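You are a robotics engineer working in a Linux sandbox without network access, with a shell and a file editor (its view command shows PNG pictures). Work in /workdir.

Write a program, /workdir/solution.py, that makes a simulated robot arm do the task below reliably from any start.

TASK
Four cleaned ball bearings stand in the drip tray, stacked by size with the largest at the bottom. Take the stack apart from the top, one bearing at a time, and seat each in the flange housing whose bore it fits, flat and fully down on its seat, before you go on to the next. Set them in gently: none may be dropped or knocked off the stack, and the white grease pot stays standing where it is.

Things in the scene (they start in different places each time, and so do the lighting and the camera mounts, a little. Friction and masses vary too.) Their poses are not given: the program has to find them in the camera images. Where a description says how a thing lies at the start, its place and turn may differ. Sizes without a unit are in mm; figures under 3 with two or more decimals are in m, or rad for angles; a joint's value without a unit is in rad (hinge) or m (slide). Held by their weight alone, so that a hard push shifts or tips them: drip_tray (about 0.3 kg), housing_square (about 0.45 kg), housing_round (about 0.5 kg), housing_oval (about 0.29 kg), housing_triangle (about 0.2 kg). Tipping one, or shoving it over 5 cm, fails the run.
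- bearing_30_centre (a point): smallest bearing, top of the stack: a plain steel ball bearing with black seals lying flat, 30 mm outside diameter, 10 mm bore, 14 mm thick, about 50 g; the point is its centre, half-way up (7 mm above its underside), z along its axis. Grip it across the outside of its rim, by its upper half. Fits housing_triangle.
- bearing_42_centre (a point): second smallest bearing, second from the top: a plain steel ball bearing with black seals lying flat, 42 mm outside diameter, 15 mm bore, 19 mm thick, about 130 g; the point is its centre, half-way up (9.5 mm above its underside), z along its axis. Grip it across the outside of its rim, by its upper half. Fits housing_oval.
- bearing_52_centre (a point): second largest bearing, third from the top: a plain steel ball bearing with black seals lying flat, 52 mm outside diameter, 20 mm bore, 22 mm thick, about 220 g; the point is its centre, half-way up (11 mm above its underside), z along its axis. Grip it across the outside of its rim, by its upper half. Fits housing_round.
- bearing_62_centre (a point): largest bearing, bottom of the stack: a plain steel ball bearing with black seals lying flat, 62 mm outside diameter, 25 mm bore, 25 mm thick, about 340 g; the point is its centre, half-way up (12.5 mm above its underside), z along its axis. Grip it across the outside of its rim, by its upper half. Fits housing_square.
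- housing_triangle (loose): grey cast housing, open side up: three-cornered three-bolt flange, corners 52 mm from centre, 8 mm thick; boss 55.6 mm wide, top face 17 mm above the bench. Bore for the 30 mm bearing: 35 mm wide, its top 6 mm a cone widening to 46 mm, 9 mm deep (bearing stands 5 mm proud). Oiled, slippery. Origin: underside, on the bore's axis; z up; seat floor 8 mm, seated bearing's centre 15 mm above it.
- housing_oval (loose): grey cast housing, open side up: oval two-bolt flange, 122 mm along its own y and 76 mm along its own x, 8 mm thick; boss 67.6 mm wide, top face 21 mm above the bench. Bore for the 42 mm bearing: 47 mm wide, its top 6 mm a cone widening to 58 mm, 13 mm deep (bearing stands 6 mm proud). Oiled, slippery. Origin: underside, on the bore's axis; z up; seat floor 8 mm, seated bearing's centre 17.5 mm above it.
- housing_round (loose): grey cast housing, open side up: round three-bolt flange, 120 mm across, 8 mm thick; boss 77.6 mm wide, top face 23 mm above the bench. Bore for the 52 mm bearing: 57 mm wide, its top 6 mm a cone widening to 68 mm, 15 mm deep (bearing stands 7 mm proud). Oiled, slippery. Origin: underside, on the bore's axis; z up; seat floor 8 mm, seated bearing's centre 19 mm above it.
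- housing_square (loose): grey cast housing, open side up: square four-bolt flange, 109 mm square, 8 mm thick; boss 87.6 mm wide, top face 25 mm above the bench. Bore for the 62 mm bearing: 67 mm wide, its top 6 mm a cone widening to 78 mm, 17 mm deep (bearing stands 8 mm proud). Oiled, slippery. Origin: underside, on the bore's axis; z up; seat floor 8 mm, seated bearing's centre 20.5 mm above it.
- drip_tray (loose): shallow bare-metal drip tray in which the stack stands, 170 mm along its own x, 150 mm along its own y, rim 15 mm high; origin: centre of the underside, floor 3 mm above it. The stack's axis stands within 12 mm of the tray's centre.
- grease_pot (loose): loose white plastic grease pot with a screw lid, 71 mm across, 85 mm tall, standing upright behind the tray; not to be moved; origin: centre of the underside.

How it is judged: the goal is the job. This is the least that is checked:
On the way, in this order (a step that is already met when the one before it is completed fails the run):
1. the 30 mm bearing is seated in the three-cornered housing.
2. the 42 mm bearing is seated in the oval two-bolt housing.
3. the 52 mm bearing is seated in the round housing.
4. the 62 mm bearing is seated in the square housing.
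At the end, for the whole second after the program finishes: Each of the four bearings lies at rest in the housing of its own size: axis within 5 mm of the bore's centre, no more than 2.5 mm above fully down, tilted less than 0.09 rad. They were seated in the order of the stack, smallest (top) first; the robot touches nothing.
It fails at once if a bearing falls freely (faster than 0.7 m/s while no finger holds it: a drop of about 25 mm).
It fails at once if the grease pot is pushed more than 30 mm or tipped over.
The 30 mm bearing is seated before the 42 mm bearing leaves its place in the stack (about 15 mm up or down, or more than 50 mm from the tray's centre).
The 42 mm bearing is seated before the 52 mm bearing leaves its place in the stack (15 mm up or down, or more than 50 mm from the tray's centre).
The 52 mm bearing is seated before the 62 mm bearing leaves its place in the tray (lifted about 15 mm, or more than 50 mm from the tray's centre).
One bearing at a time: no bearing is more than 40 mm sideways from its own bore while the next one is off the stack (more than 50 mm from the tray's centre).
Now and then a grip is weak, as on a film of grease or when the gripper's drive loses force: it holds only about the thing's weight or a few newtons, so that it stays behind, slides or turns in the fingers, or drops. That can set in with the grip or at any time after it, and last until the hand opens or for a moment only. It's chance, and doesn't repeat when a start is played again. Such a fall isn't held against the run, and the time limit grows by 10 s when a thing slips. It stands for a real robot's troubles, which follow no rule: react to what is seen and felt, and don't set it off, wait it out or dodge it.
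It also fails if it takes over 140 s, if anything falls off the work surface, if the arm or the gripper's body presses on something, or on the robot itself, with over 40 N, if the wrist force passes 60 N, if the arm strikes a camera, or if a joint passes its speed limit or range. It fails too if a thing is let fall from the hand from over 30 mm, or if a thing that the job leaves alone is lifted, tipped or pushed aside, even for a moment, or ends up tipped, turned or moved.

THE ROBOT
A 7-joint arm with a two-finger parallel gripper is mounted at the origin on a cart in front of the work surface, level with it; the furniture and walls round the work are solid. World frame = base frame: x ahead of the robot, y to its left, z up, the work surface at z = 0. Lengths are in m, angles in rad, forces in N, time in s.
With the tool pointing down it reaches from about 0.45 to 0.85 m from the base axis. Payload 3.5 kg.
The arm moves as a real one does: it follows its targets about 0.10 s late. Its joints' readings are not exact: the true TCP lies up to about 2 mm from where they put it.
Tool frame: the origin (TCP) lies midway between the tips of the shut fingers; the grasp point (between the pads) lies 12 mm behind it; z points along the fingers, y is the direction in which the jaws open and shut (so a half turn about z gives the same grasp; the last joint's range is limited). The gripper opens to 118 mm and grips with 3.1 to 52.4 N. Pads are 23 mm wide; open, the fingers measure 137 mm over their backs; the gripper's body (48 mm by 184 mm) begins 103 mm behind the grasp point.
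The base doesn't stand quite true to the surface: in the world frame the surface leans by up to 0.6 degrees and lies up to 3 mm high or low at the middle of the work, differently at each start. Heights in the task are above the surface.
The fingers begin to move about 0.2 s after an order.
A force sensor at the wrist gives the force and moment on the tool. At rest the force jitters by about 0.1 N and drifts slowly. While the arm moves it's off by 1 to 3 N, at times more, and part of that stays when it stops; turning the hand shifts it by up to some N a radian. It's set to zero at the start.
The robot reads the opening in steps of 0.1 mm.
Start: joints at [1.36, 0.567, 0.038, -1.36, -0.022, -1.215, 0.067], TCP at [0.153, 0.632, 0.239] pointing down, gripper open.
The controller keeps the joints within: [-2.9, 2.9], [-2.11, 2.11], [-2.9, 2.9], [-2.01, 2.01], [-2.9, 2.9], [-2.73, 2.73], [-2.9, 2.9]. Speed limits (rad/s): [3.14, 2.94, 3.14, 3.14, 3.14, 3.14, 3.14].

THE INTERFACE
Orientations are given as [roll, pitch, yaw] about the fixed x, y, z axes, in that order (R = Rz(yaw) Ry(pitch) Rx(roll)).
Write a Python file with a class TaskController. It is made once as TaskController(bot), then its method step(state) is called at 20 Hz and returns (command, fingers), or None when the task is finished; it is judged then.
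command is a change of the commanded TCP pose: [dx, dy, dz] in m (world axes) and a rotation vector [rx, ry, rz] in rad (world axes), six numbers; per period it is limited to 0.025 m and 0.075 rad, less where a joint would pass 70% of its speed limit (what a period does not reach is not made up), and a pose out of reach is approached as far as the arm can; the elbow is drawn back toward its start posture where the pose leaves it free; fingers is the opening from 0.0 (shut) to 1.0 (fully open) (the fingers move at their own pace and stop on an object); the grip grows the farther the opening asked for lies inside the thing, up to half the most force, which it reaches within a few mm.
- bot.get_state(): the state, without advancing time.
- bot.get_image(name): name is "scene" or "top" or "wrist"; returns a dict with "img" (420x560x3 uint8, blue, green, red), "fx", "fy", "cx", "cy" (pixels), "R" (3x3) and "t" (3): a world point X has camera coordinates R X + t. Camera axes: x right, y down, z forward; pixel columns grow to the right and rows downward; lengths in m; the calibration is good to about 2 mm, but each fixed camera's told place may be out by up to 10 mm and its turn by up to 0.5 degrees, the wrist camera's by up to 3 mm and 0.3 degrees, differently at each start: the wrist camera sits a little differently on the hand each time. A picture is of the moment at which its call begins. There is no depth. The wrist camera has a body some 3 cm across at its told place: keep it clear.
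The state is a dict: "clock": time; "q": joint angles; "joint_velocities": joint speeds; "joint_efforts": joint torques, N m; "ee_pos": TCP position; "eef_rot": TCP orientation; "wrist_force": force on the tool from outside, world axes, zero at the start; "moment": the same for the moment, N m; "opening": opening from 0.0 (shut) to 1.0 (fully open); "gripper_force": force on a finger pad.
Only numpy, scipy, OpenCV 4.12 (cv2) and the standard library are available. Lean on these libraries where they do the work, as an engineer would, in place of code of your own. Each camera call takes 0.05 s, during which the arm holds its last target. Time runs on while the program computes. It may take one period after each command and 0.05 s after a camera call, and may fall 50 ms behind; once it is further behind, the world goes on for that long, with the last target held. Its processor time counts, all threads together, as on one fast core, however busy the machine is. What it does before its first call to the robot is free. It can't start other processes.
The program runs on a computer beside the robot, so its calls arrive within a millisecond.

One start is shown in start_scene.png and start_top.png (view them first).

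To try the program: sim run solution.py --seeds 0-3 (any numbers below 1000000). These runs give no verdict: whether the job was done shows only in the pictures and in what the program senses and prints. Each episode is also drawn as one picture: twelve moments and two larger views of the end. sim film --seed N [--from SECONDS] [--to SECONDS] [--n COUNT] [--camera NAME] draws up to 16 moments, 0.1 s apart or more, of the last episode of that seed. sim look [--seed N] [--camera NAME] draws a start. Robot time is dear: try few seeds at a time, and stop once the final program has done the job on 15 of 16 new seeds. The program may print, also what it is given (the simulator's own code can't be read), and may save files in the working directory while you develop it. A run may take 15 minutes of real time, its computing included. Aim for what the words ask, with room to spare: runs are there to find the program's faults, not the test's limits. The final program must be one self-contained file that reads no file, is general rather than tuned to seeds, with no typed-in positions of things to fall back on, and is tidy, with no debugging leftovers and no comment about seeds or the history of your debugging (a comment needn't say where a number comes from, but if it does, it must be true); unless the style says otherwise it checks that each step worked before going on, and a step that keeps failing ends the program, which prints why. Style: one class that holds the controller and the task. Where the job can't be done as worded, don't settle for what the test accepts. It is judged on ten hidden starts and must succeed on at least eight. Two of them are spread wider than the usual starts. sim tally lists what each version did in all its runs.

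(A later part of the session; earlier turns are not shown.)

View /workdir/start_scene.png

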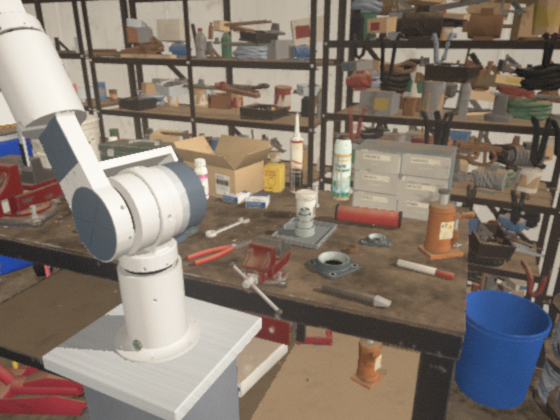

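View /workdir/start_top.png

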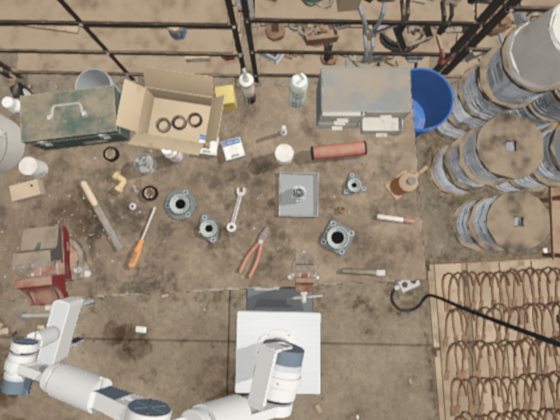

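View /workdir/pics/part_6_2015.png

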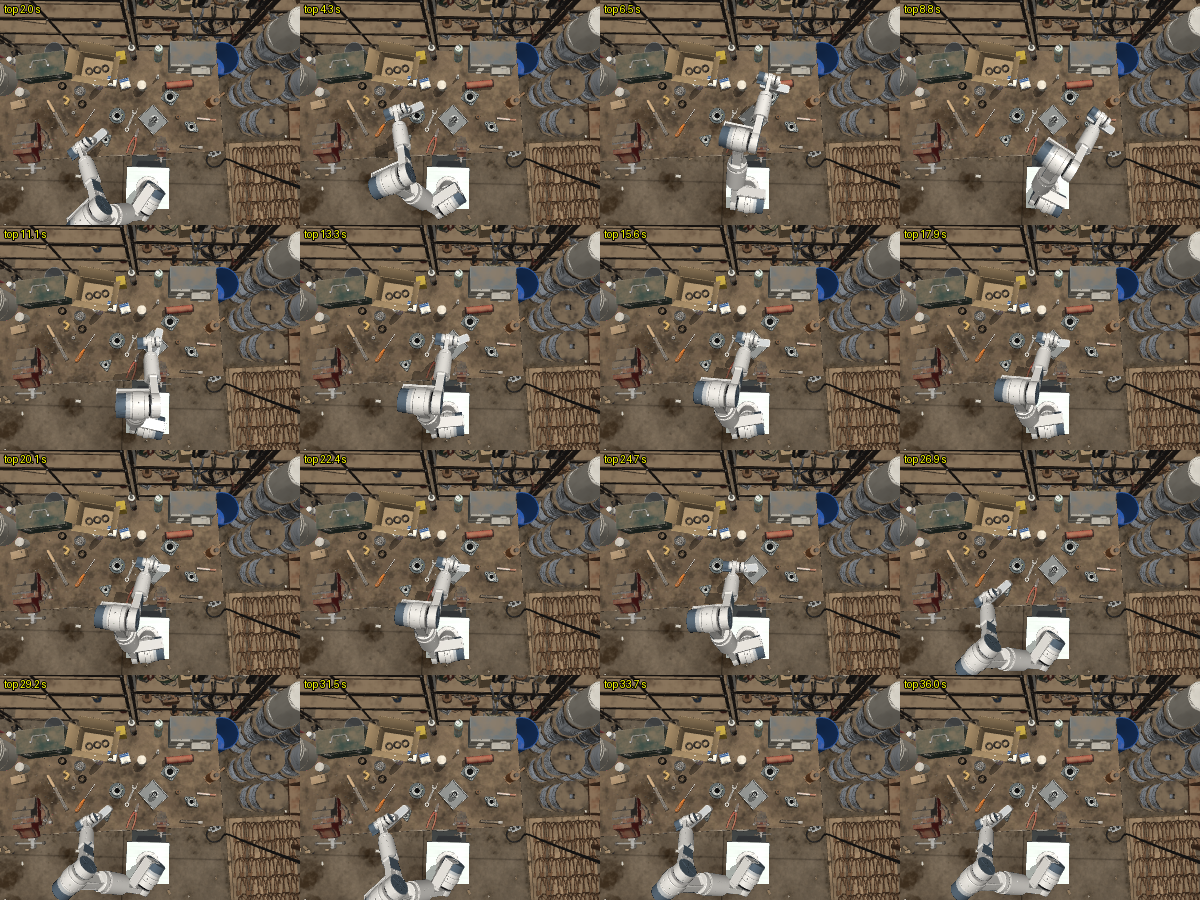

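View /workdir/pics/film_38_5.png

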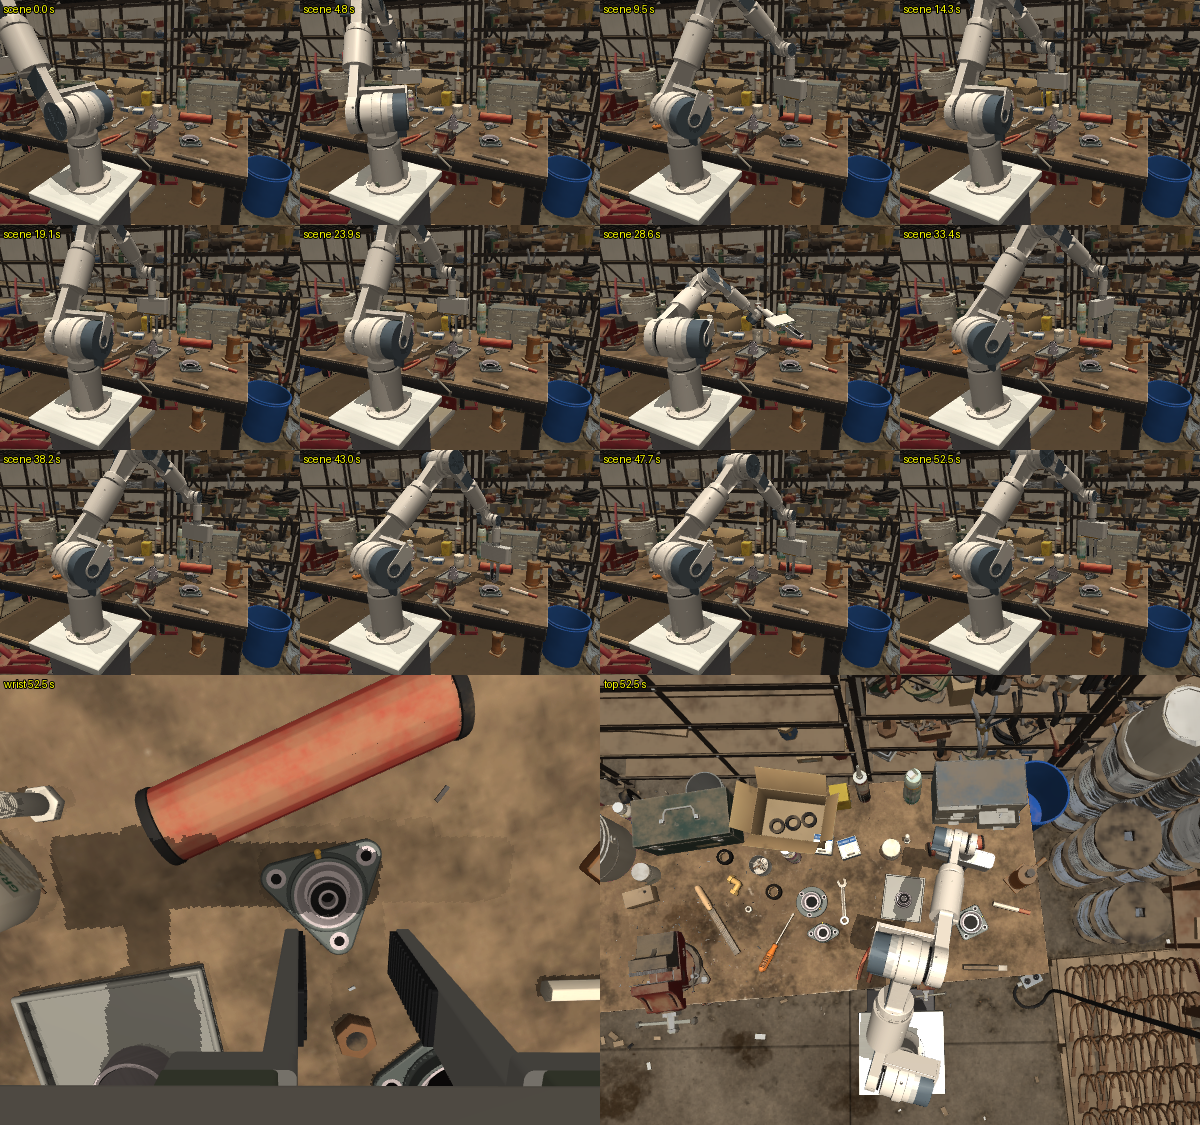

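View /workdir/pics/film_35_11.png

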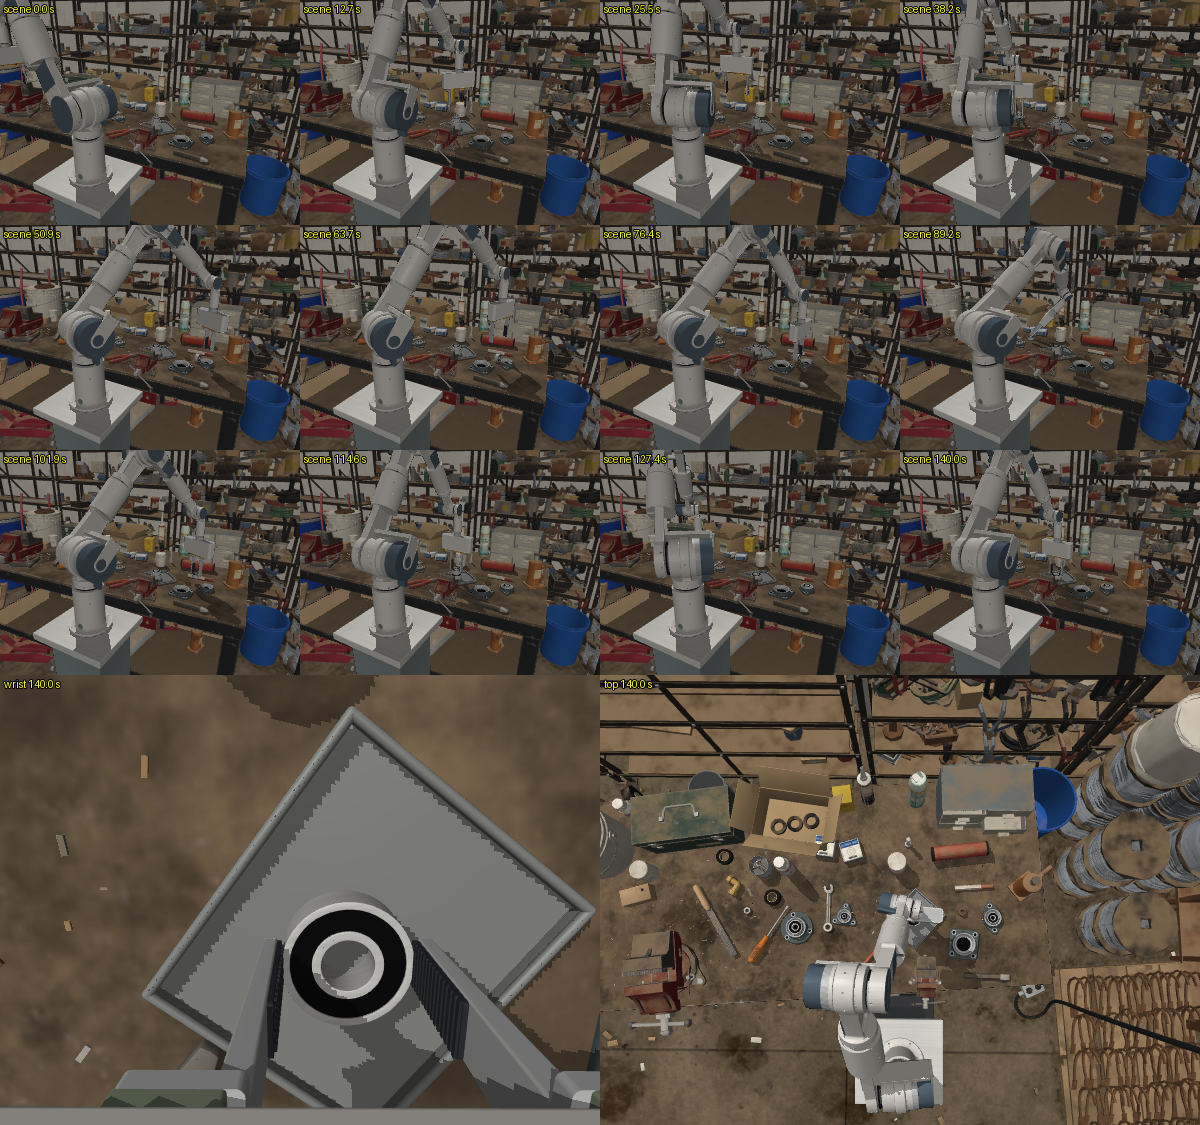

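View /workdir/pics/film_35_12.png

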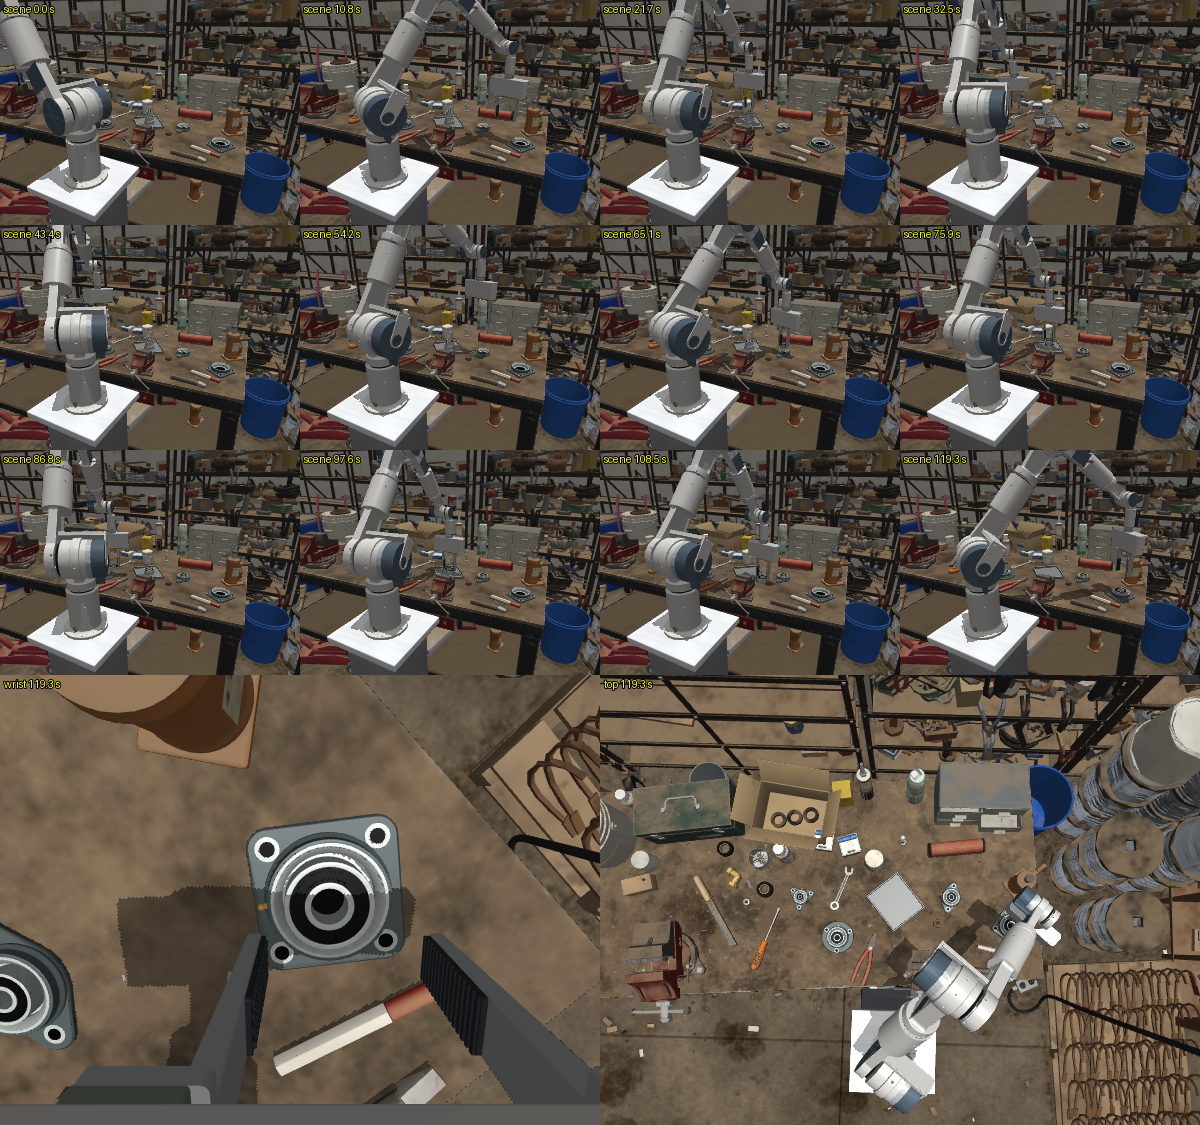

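```bash
cd /workdir && sim film --seed 2015 --from 27 --to 44 --n 16 --camera wrist; sed -n 288,570p solution.py
```

```text
picture: /workdir/pics/part_7_2015.png
        goal, rot = self._pose_for(held, place + (CARRY_HEIGHT + part.thick) * UP)
        if not (yield from self._move(self._carry_route(part, goal), rot, speed=0.25, carrying=part)):
            return False
        yield from self._settle()
        self.lost_at = self.pos
        return self._holds(part)

    def _lay_flat(self, part, found):
        """Move a bearing that stands on its rim or leans steeply to clear bench, and lay it down.

        Returns where its top should now be."""
        print(f"The {part.name} is tilted by {self._tilt(found.axis):.1f} rad and is being laid flat.")
        centre = found.centre - found.axis * part.thick / 2
        turn = self._azimuth(found.axis) - self._azimuth(centre)
        rot = self._facing(centre, (turn + np.pi / 2) % np.pi - np.pi / 2)
        self.gap = 2 * part.radius + 1.5 * OPEN_BY
        grip = centre + (found.axis * part.thick / 4) * abs(found.axis[2]) - 1.5 * MM * UP
        axle = self.stack[2] + part.radius        # on the bench, known better than it is seen
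        if axle < grip[2] < axle + 10 * MM:
            grip[2] = axle
        yield from self._travel(np.r_[grip[:2], TRAVEL_HEIGHT], rot)
        if (yield from self._move([grip + 15 * MM * UP], speed=0.06, stop_force=6.0)):
            yield from self._move([grip], speed=0.018, stop_force=5.0)
            yield from self._close_on(part)
        if not self._holds(part):
            yield from self._release(part)
            return found.centre
        lean = 0.85 if self._tilt(found.axis) > STANDING[0] else 0.0
        return (yield from self._set_aside(part, self._in_tool_axes(found), lean))

    def _set_aside(self, part, held, lean=0.0):
        """Put the held bearing down on clear bench. Returns where its top should now be."""
        # The hand leans toward the middle of the bench, with the camera on its upper side.
        spot = np.r_[self._clear_spot(), self.stack[2]]
        turn = np.copysign(np.pi / 2, spot[1])
        rot = self._facing(spot, turn, lean)
        upright = abs(rot.apply(held.axis)[2])
        lowest = part.radius * np.sqrt(1 - upright ** 2) + part.thick / 2 * upright
        goal = spot + (lowest + 7 * MM) * UP - rot.apply(held.centre - held.axis * part.thick / 2)
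        yield from self._travel(np.r_[goal[:2], TRAVEL_HEIGHT], self._facing(spot, turn))
        if (yield from self._move([goal + 0.02 * UP], rot, speed=0.1, stop_force=10.0)):
            if (yield from self._move([goal], speed=0.025, stop_force=5.0)):
                yield from self._touch_down(16 * MM, force=2.5)
        yield from self._release(part)
        yield from self._move([np.r_[self.pos[:2], TRAVEL_HEIGHT]], self._facing(spot, turn))
        return spot + part.thick * UP

    def _close_on(self, part):
        yield from self._settle()
        for gap in np.linspace(self.gap, 2 * part.radius - SQUEEZE_BY, 9):
            self.gap = gap
            yield
        yield from self._wait(FINGER_DELAY)

    def _release(self, part):
        """Open the fingers, rising as needed so that they do not drag what is under them."""
        self.gap = 2 * part.radius + OPEN_BY
        for _ in range(9):
            if self.state["gripper_force"] > 1.0 and self._gap() > 2 * part.radius:
                self.pos = self.pos + 0.7 * MM * UP
            yield
        yield from self._move([self.pos + self.rot.apply([0, 0, -12 * MM])], speed=0.08)

    def _holds(self, part):
        return abs(self._gap() - 2 * part.radius) < 0.6 * SQUEEZE_BY

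    def _grips_firmly(self, part):
        return self._holds(part) and self.state["gripper_force"] > FIRM_GRIP

    # ------------------------------------------------------------------ planning

    @staticmethod
    def _azimuth(place):
        return np.arctan2(place[1], place[0])

    def _facing(self, place, turn=0.0, lean=0.0):
        """Tool pointing down, then leaning away from its camera's side.

        Unturned, the hand shows its narrow side to the tall things round the work area."""
        return Rotation.from_euler("xyz", [np.pi, -lean, self._azimuth(place) + turn])

    @staticmethod
    def _tilt(axis):
        return np.arccos(np.clip(axis[2], -1.0, 1.0))

    def _leaning(self, axis):
        """The rotation from the vertical to an axis; none for a lean within the camera's noise."""
        if self._tilt(axis) < 0.05:
            return Rotation.identity()
        return Rotation.align_vectors([axis], [UP])[0]

    def _pose_for(self, held, top):
        """The tool pose that puts the held bearing level, with the centre of its top face at top."""
        rot = self._facing(top)
        rot = self._leaning(rot.apply(held.axis)).inv() * rot
        return top - rot.apply(held.centre), rot

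    def _obstacles(self, part):
        """Upright tubes round this bearing, as rows of x, y, inner radius, outer radius, top."""
        rows = [[*self.pot, 0.0, POT_RADIUS + 5 * MM, POT_HEIGHT]]
        rows += [[*self.stack[:2], 0.0, p.radius, self.stack[2] + p.stack_top] for p in part.below]
        for p in self.parts:
            top = p.seat[2] + p.thick - (0.0 if p.seated else p.proud)
            rows.append([*p.seat[:2], 0.0 if p.seated else p.radius + 4 * MM,
                         p.radius + BOSS_WALL, top])
        corners = TRAY_HALF * np.array([[1, 1], [-1, 1], [-1, -1], [1, -1], [1, 1]])
        rim = np.vstack([np.linspace(a, b, 20) for a, b in zip(corners, corners[1:])])
        rim = Rotation.from_euler("z", self.tray_turn).apply(np.c_[rim, np.zeros(len(rim))])
        rows += [[*(self.tray + r[:2]), 0.0, 4 * MM, self.stack[2] + TRAY_RIM] for r in rim]
        return np.array(rows)

    def _choose_grip(self, part, found):
        """The turn about the bearing's axis that leaves the fingers the most room."""
        x, y, inner, outer, top = self._obstacles(part).T
        profile = ((0, 0), (7 * MM, 0), (0, 0.03), (14 * MM, 0.03), (18 * MM, 0.06))
        fingers = np.array([[along, side * (self.gap / 2 + out), part.depth - rise]
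                            for along in (-PAD_HALF_WIDTH, 0.0, PAD_HALF_WIDTH) for side in (-1, 1)
                            for out, rise in profile])
        lean = self._leaning(found.axis)
        options = []
        for turn in np.linspace(-np.pi / 2, np.pi / 2, 19):
            yaw = self._azimuth(found.centre) + turn
            rot = lean * self._facing(found.centre, turn)
            points = found.centre + rot.apply(fingers)
            distance = np.hypot(points[:, :1] - x, points[:, 1:2] - y)
            room = np.max([distance - outer, inner - distance, points[:, 2:] - top], axis=0).min(1)
            cost = np.sum(np.maximum(4 * MM - room, 0.0) ** 2) / MM ** 2 + 2 * abs(turn)
            cost += 30 * abs(rot.apply([0, 1, 0])[2])     # level jaws clear a tilted bearing's prop
            cost += sum(500 * np.cos(yaw - blocked) ** 8 for blocked in part.blocked_yaws)
            options.append((cost, yaw, rot))
        return min(options, key=lambda option: option[0])[1:]

    def _viewpoint(self, place, turn, slant):
        """A tool pose that points at a place, as near to the slant asked for as reach allows."""
        for lean in np.linspace(slant, 0.0, 10):
            rot = self._facing(place, turn, -lean)
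            back = rot.apply(-UP)
            goal = place + 0.155 * back
            if not slant or np.hypot(*goal[:2]) > EASY_REACH[1]:
                goal = place + SEARCH_HEIGHT * back
            if np.hypot(*(goal + TOOL_LENGTH * back)[:2]) < WRIST_REACH:
                break
        return goal, rot

    def _clear_spot(self):
        """A bare patch of bench, in easy reach, among the housings and away from the tray and pot."""
        places, room = self.clear_bench
        radii, angles = np.hypot(*places.T), self._azimuth(places.T)
        span = [self._azimuth(part.seat) for part in self.parts]
        usable = ((radii > EASY_REACH[0]) & (radii < EASY_REACH[1])
                  & (angles > min(span)) & (angles < max(span))
                  & (np.linalg.norm(places - self.pot, axis=1) > 0.2)
                  & (np.linalg.norm(places - self.stack[:2], axis=1) > 0.17))
        score = np.minimum(room, 0.06) - 0.02 * np.linalg.norm(places - self.pos[:2], axis=1)
        return places[np.argmax(score + usable)]

    def _ground_track(self, goal, bulge=0.0):
        """A line to the goal, bowed sideways by bulge and kept out of the arm's inner limit."""
        share = np.linspace(0.0, 1.0, 40)[:, None]
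        start, step = self.pos[:2], goal[:2] - self.pos[:2]
        track = start + share * step + 4 * share * (1 - share) * bulge * np.array([-step[1], step[0]])
        radii = np.hypot(*track.T)
        least = np.minimum(np.linspace(radii[0], radii[-1], len(track)), INNER_REACH)
        return track * np.maximum(least / radii, 1.0)[:, None]

    def _carry_route(self, part, goal):
        """A low route that goes round what stands in the way where it can, and else over it."""
        x, y, _, outer, top = self._obstacles(part).T
        hang = part.thick - part.depth
        options = []
        for bulge in (0.0, 0.1, -0.1, 0.2, -0.2, 0.35, -0.35):
            track = self._ground_track(goal, bulge)
            radii = np.hypot(*track.T)
            if bulge and radii.max() > max(radii[0], radii[-1]) + 5 * MM:
                continue
            room = np.hypot(track[:, :1] - x, track[:, 1:] - y) - outer - part.radius
            floor = (top + 7 * MM + hang - np.maximum(room - 0.015, 0.0)).max(1)
            heights = np.maximum(floor, goal[2])
            length = np.linalg.norm(np.diff(track, axis=0), axis=1).sum()
            crossing = np.mean((room[:, top > TRAY_RIM + self.stack[2]] < 0.01).any(1))
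            cost = length * (1 + 2 * crossing) + 10 * np.mean(heights - goal[2])
            options.append((cost, np.c_[track, heights]))
        return min(options, key=lambda option: option[0])[1]

    # ------------------------------------------------------------------ motion

    def _tool_pose(self):
        return np.array(self.state["ee_pos"]), Rotation.from_euler("xyz", self.state["eef_rot"])

    def _gap(self):
        return self.state["opening"] * FULL_GAP

    def _tracking_error(self):
        return self.recent[0] - self.state["ee_pos"]

    def _wait(self, seconds):
        for _ in range(round(seconds / PERIOD)):
            yield

    def _settle(self):
        """Let the arm come to rest, making up for any command that it could not follow."""
        yield from self._wait(0.2)
        steady = 0
        for tick in range(30):
            error = self._tracking_error()
            turn = (self.rot * self._tool_pose()[1].inv()).as_rotvec()
            shifted, turned = np.linalg.norm(error) > 2 * MM, np.linalg.norm(turn) > 0.015
            steady = 0 if turned or np.linalg.norm(error) > 0.9 * MM else steady + 1
            if steady == 2 or (tick > 12 and not (shifted or turned)):
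                return
            if tick > 8:
                self.catch_up = 0.15 * np.r_[error * shifted, turn * turned]
            yield

    def _travel(self, goal, rot):
        """Take the hand up and across to a pose above everything in the work area."""
        if self.pos[2] < TRAVEL_HEIGHT - 5 * MM:
            yield from self._move([np.r_[self.pos[:2], TRAVEL_HEIGHT]], speed=0.3)
        track = self._ground_track(goal)
        share = np.linspace(0, 1, len(track)) ** (3 if goal[2] < self.pos[2] else 0.5)
        heights = self.pos[2] + share * (goal[2] - self.pos[2])       # climb early, descend late
        yield from self._move(np.c_[track, heights], rot, speed=0.4)
        yield from self._settle()

    def _move(self, waypoints, rot=None, speed=0.2, stop_force=None, carrying=None):
        """Follow waypoints smoothly. False if stopped by stop_force or by losing what is carried."""
        points = np.vstack([self.pos, waypoints])
        angles = self._angles(self.rot, points[0])
        turn = np.zeros(3) if rot is None else self._angles(rot, points[-1]) - angles
        along = np.r_[0.0, np.cumsum(np.linalg.norm(np.diff(points, axis=0), axis=1))]
        if along[-1] < 0.2 * MM and np.linalg.norm(turn) < 0.002:
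            return True
        duration = np.pi / 2 * max(along[-1] / speed, np.linalg.norm(turn) / 1.35)
        ticks = int(np.ceil(max(duration, np.sqrt(4 * along[-1])) / PERIOD))
        share = np.pad(0.5 - 0.5 * np.cos(np.linspace(0, np.pi, ticks + 1)), (1, 2), mode="edge")
        path = np.column_stack([np.interp(share * along[-1], along, c) for c in points.T] + [share])
        path = uniform_filter1d(path, 5, axis=0, mode="nearest")
        start_force = np.array(self.state["wrist_force"])
        for row in path:
            self.pos, self.rot = row[:3], Rotation.from_euler("xyz", angles + row[3] * turn)
            yield
            if carrying is not None and not self._holds(carrying):
                self.lost_at = self._tool_pose()[0]
                yield from self._brake()
                return False
            load = self.state["wrist_force"] - start_force
            if np.linalg.norm(load) > (stop_force or BUMP_FORCE):
                self._give_way(load)
                if stop_force is None:
                    yield from self._wait(0.2)
                    raise RuntimeError("the hand ran into something")
                return False
        return True

    def _angles(self, rot, place):
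        """Roll, pitch and yaw, unwrapped so that a turn between two never passes the wrist's limit."""
        middle = np.array([np.pi, 0.0, self._azimuth(place)])
        return middle + (rot.as_euler("xyz") - middle + np.pi) % (2 * np.pi) - np.pi

    def _brake(self):
        step = self.pos - self.recent[-2]
        for share in (0.75, 0.5, 0.25):
            self.pos = self.pos + share * step
            yield

    def _touch_down(self, distance, force):
        """Creep down until the upward force has grown by force. False if nothing is met."""
        step = 0.25 * MM
        readings = deque([self.state["wrist_force"][2]], maxlen=12)
        for _ in range(int(distance / step)):
            self.pos = self.pos - step * UP
            yield
            if self.state["wrist_force"][2] - np.median(readings) > force:
                self._give_way(UP)
                return True
            readings.append(self.state["wrist_force"][2])
        return False

    def _give_way(self, load):
        """Pull the reference back from ahead of the tool to a little behind it."""
        self.pos = self._tool_pose()[0] + 0.8 * MM * load / np.linalg.norm(load)
        self.recent.extend([self.pos] * 3)
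```

View /workdir/pics/part_7_2015.png

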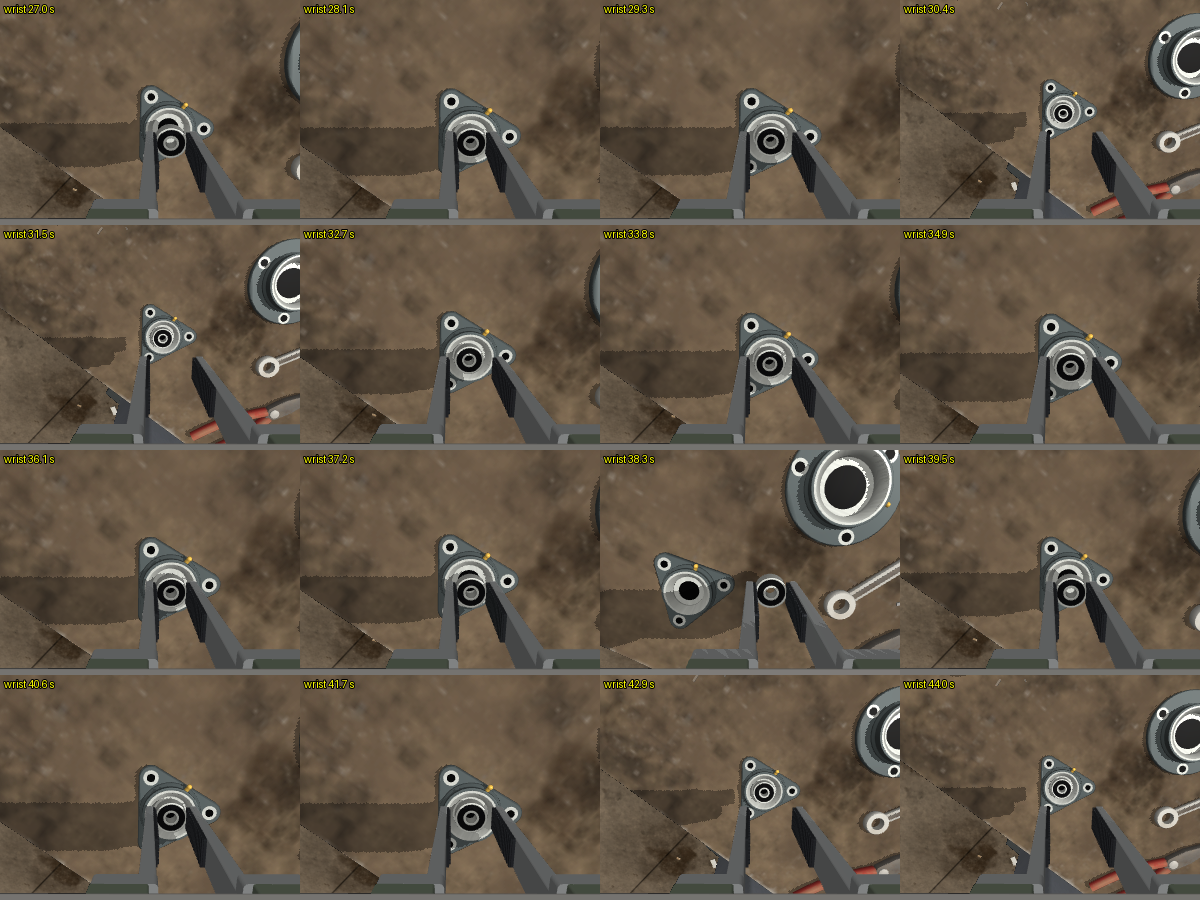

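```bash
cd /workdir && for s in 11 12 5; do case $s in 11) e=139.9;; 12) e=119.2;; 5) e=52.4;; esac; sim film --seed $s --from 0 --to $e --n 2 --camera top; done; python3 -c "
import cv2,glob,os
for f in sorted(glob.glob('pics/part_*'),key=os.path.getmtime)[-3:]: print(f,cv2.imread(f).shape)"
```

```text
picture: /workdir/pics/part_8_11.png
picture: /workdir/pics/part_9_12.png
picture: /workdir/pics/part_10_5.png
pics/part_8_11.png (450, 1200, 3)
pics/part_9_12.png (450, 1200, 3)
pics/part_10_5.png (450, 1200, 3)
```

```bash
cd /workdir && python3 -c "
import cv2,numpy as np
R=[]
for f in ['pics/part_8_11.png','pics/part_9_12.png','pics/part_10_5.png']:
    im=cv2.imread(f); a,b=im[120:320,150:460],im[120:320,750:1060]
    R.append(cv2.resize(np.hstack([a,b,cv2.addWeighted(a,.5,b,.5,0)]),None,fx=2,fy=2,interpolation=cv2.INTER_CUBIC))
cv2.imwrite('m.png',np.clip(np.vstack(R)*1.4,0,255).astype('u1'))"
```

View /workdir/m.png

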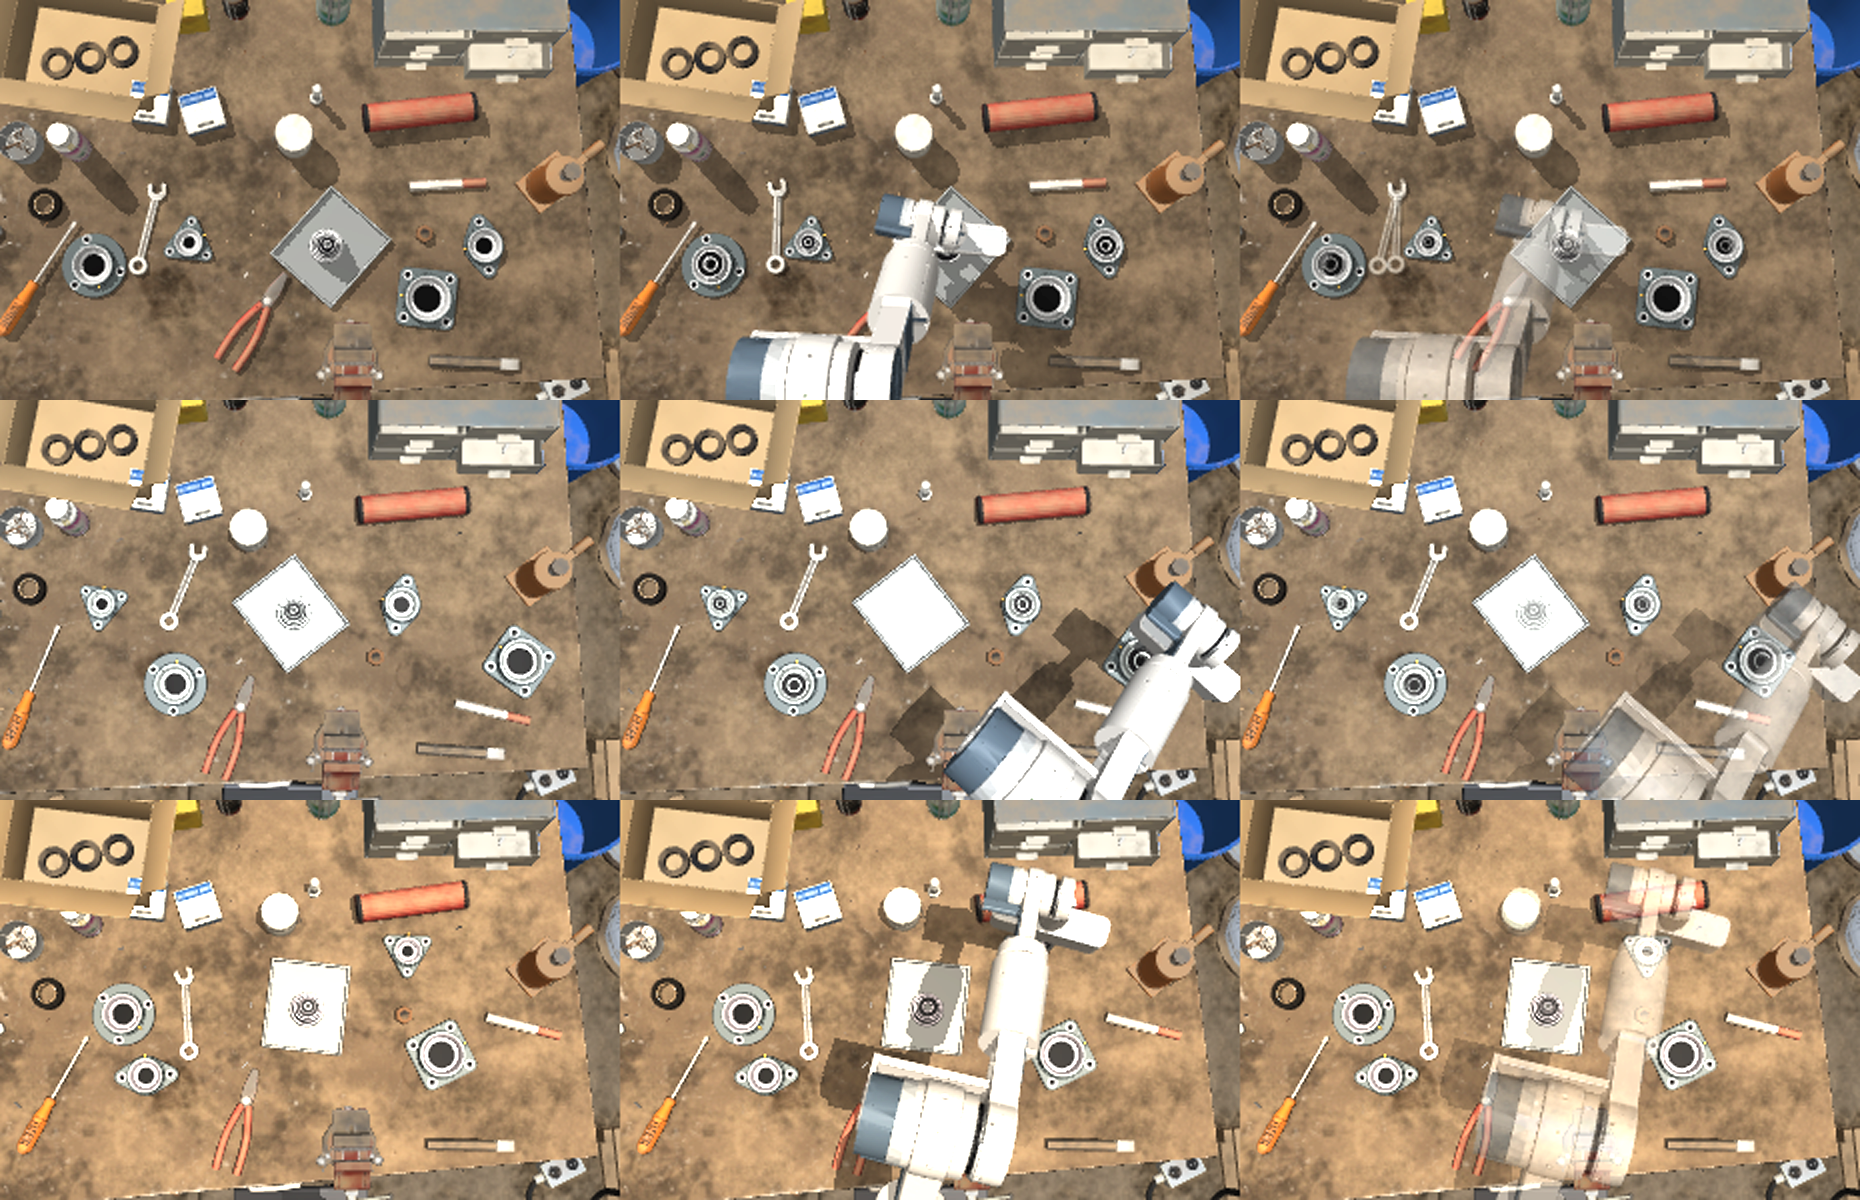

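```bash
cd /workdir && sim film --seed 11 --from 22 --to 44 --n 16 --camera wrist; sim film --seed 5 --from 24 --to 33 --n 16 --camera top
```

View /workdir/pics/part_11_11.png

View /workdir/pics/part_12_5.png

```text
picture: /workdir/pics/part_11_11.png
picture: /workdir/pics/part_12_5.png
```

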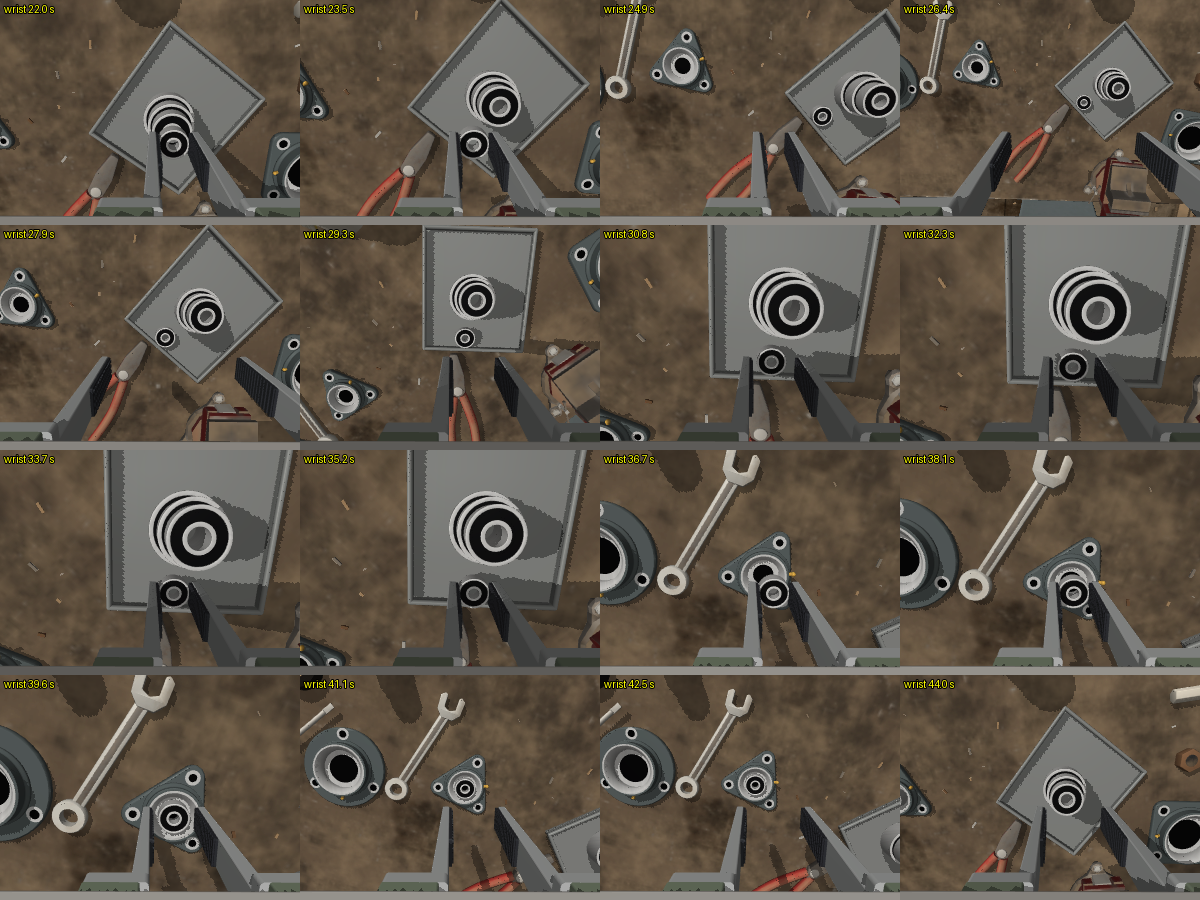

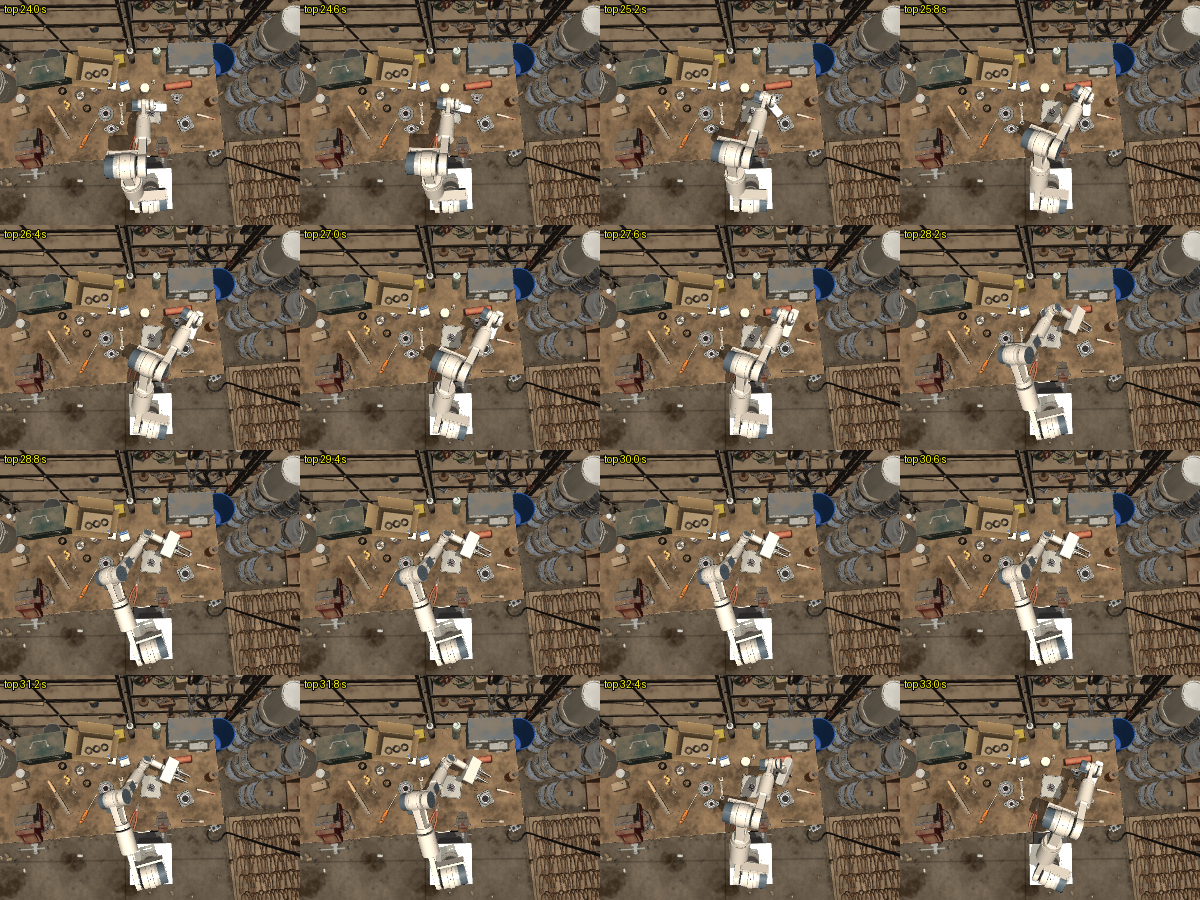

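```bash
cd /workdir && sim film --seed 11 --from 113 --to 134 --n 16 --camera wrist; md5sum solution.py
```

View /workdir/pics/part_13_11.png

```text
picture: /workdir/pics/part_13_11.png
100b36763f054b3621a2bef54eb909cb  solution.py
```

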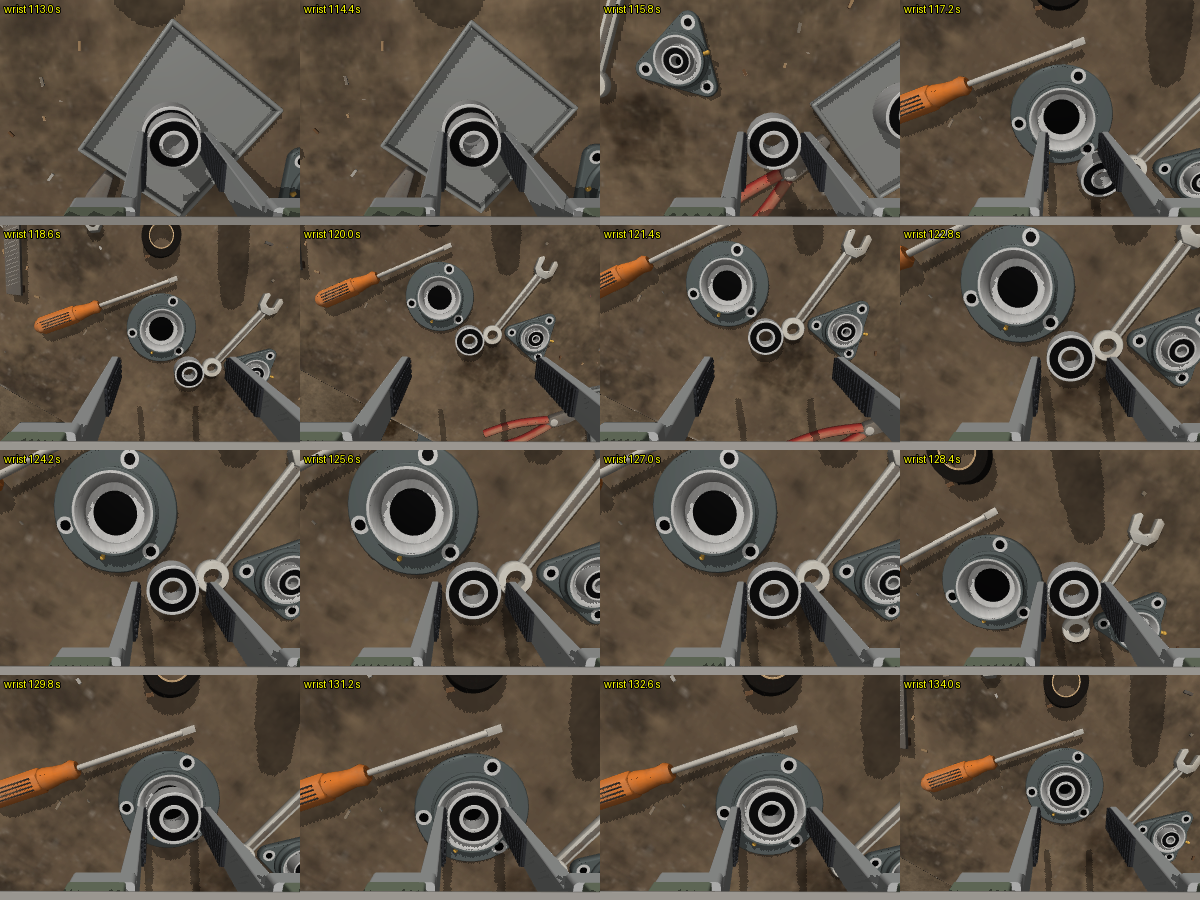

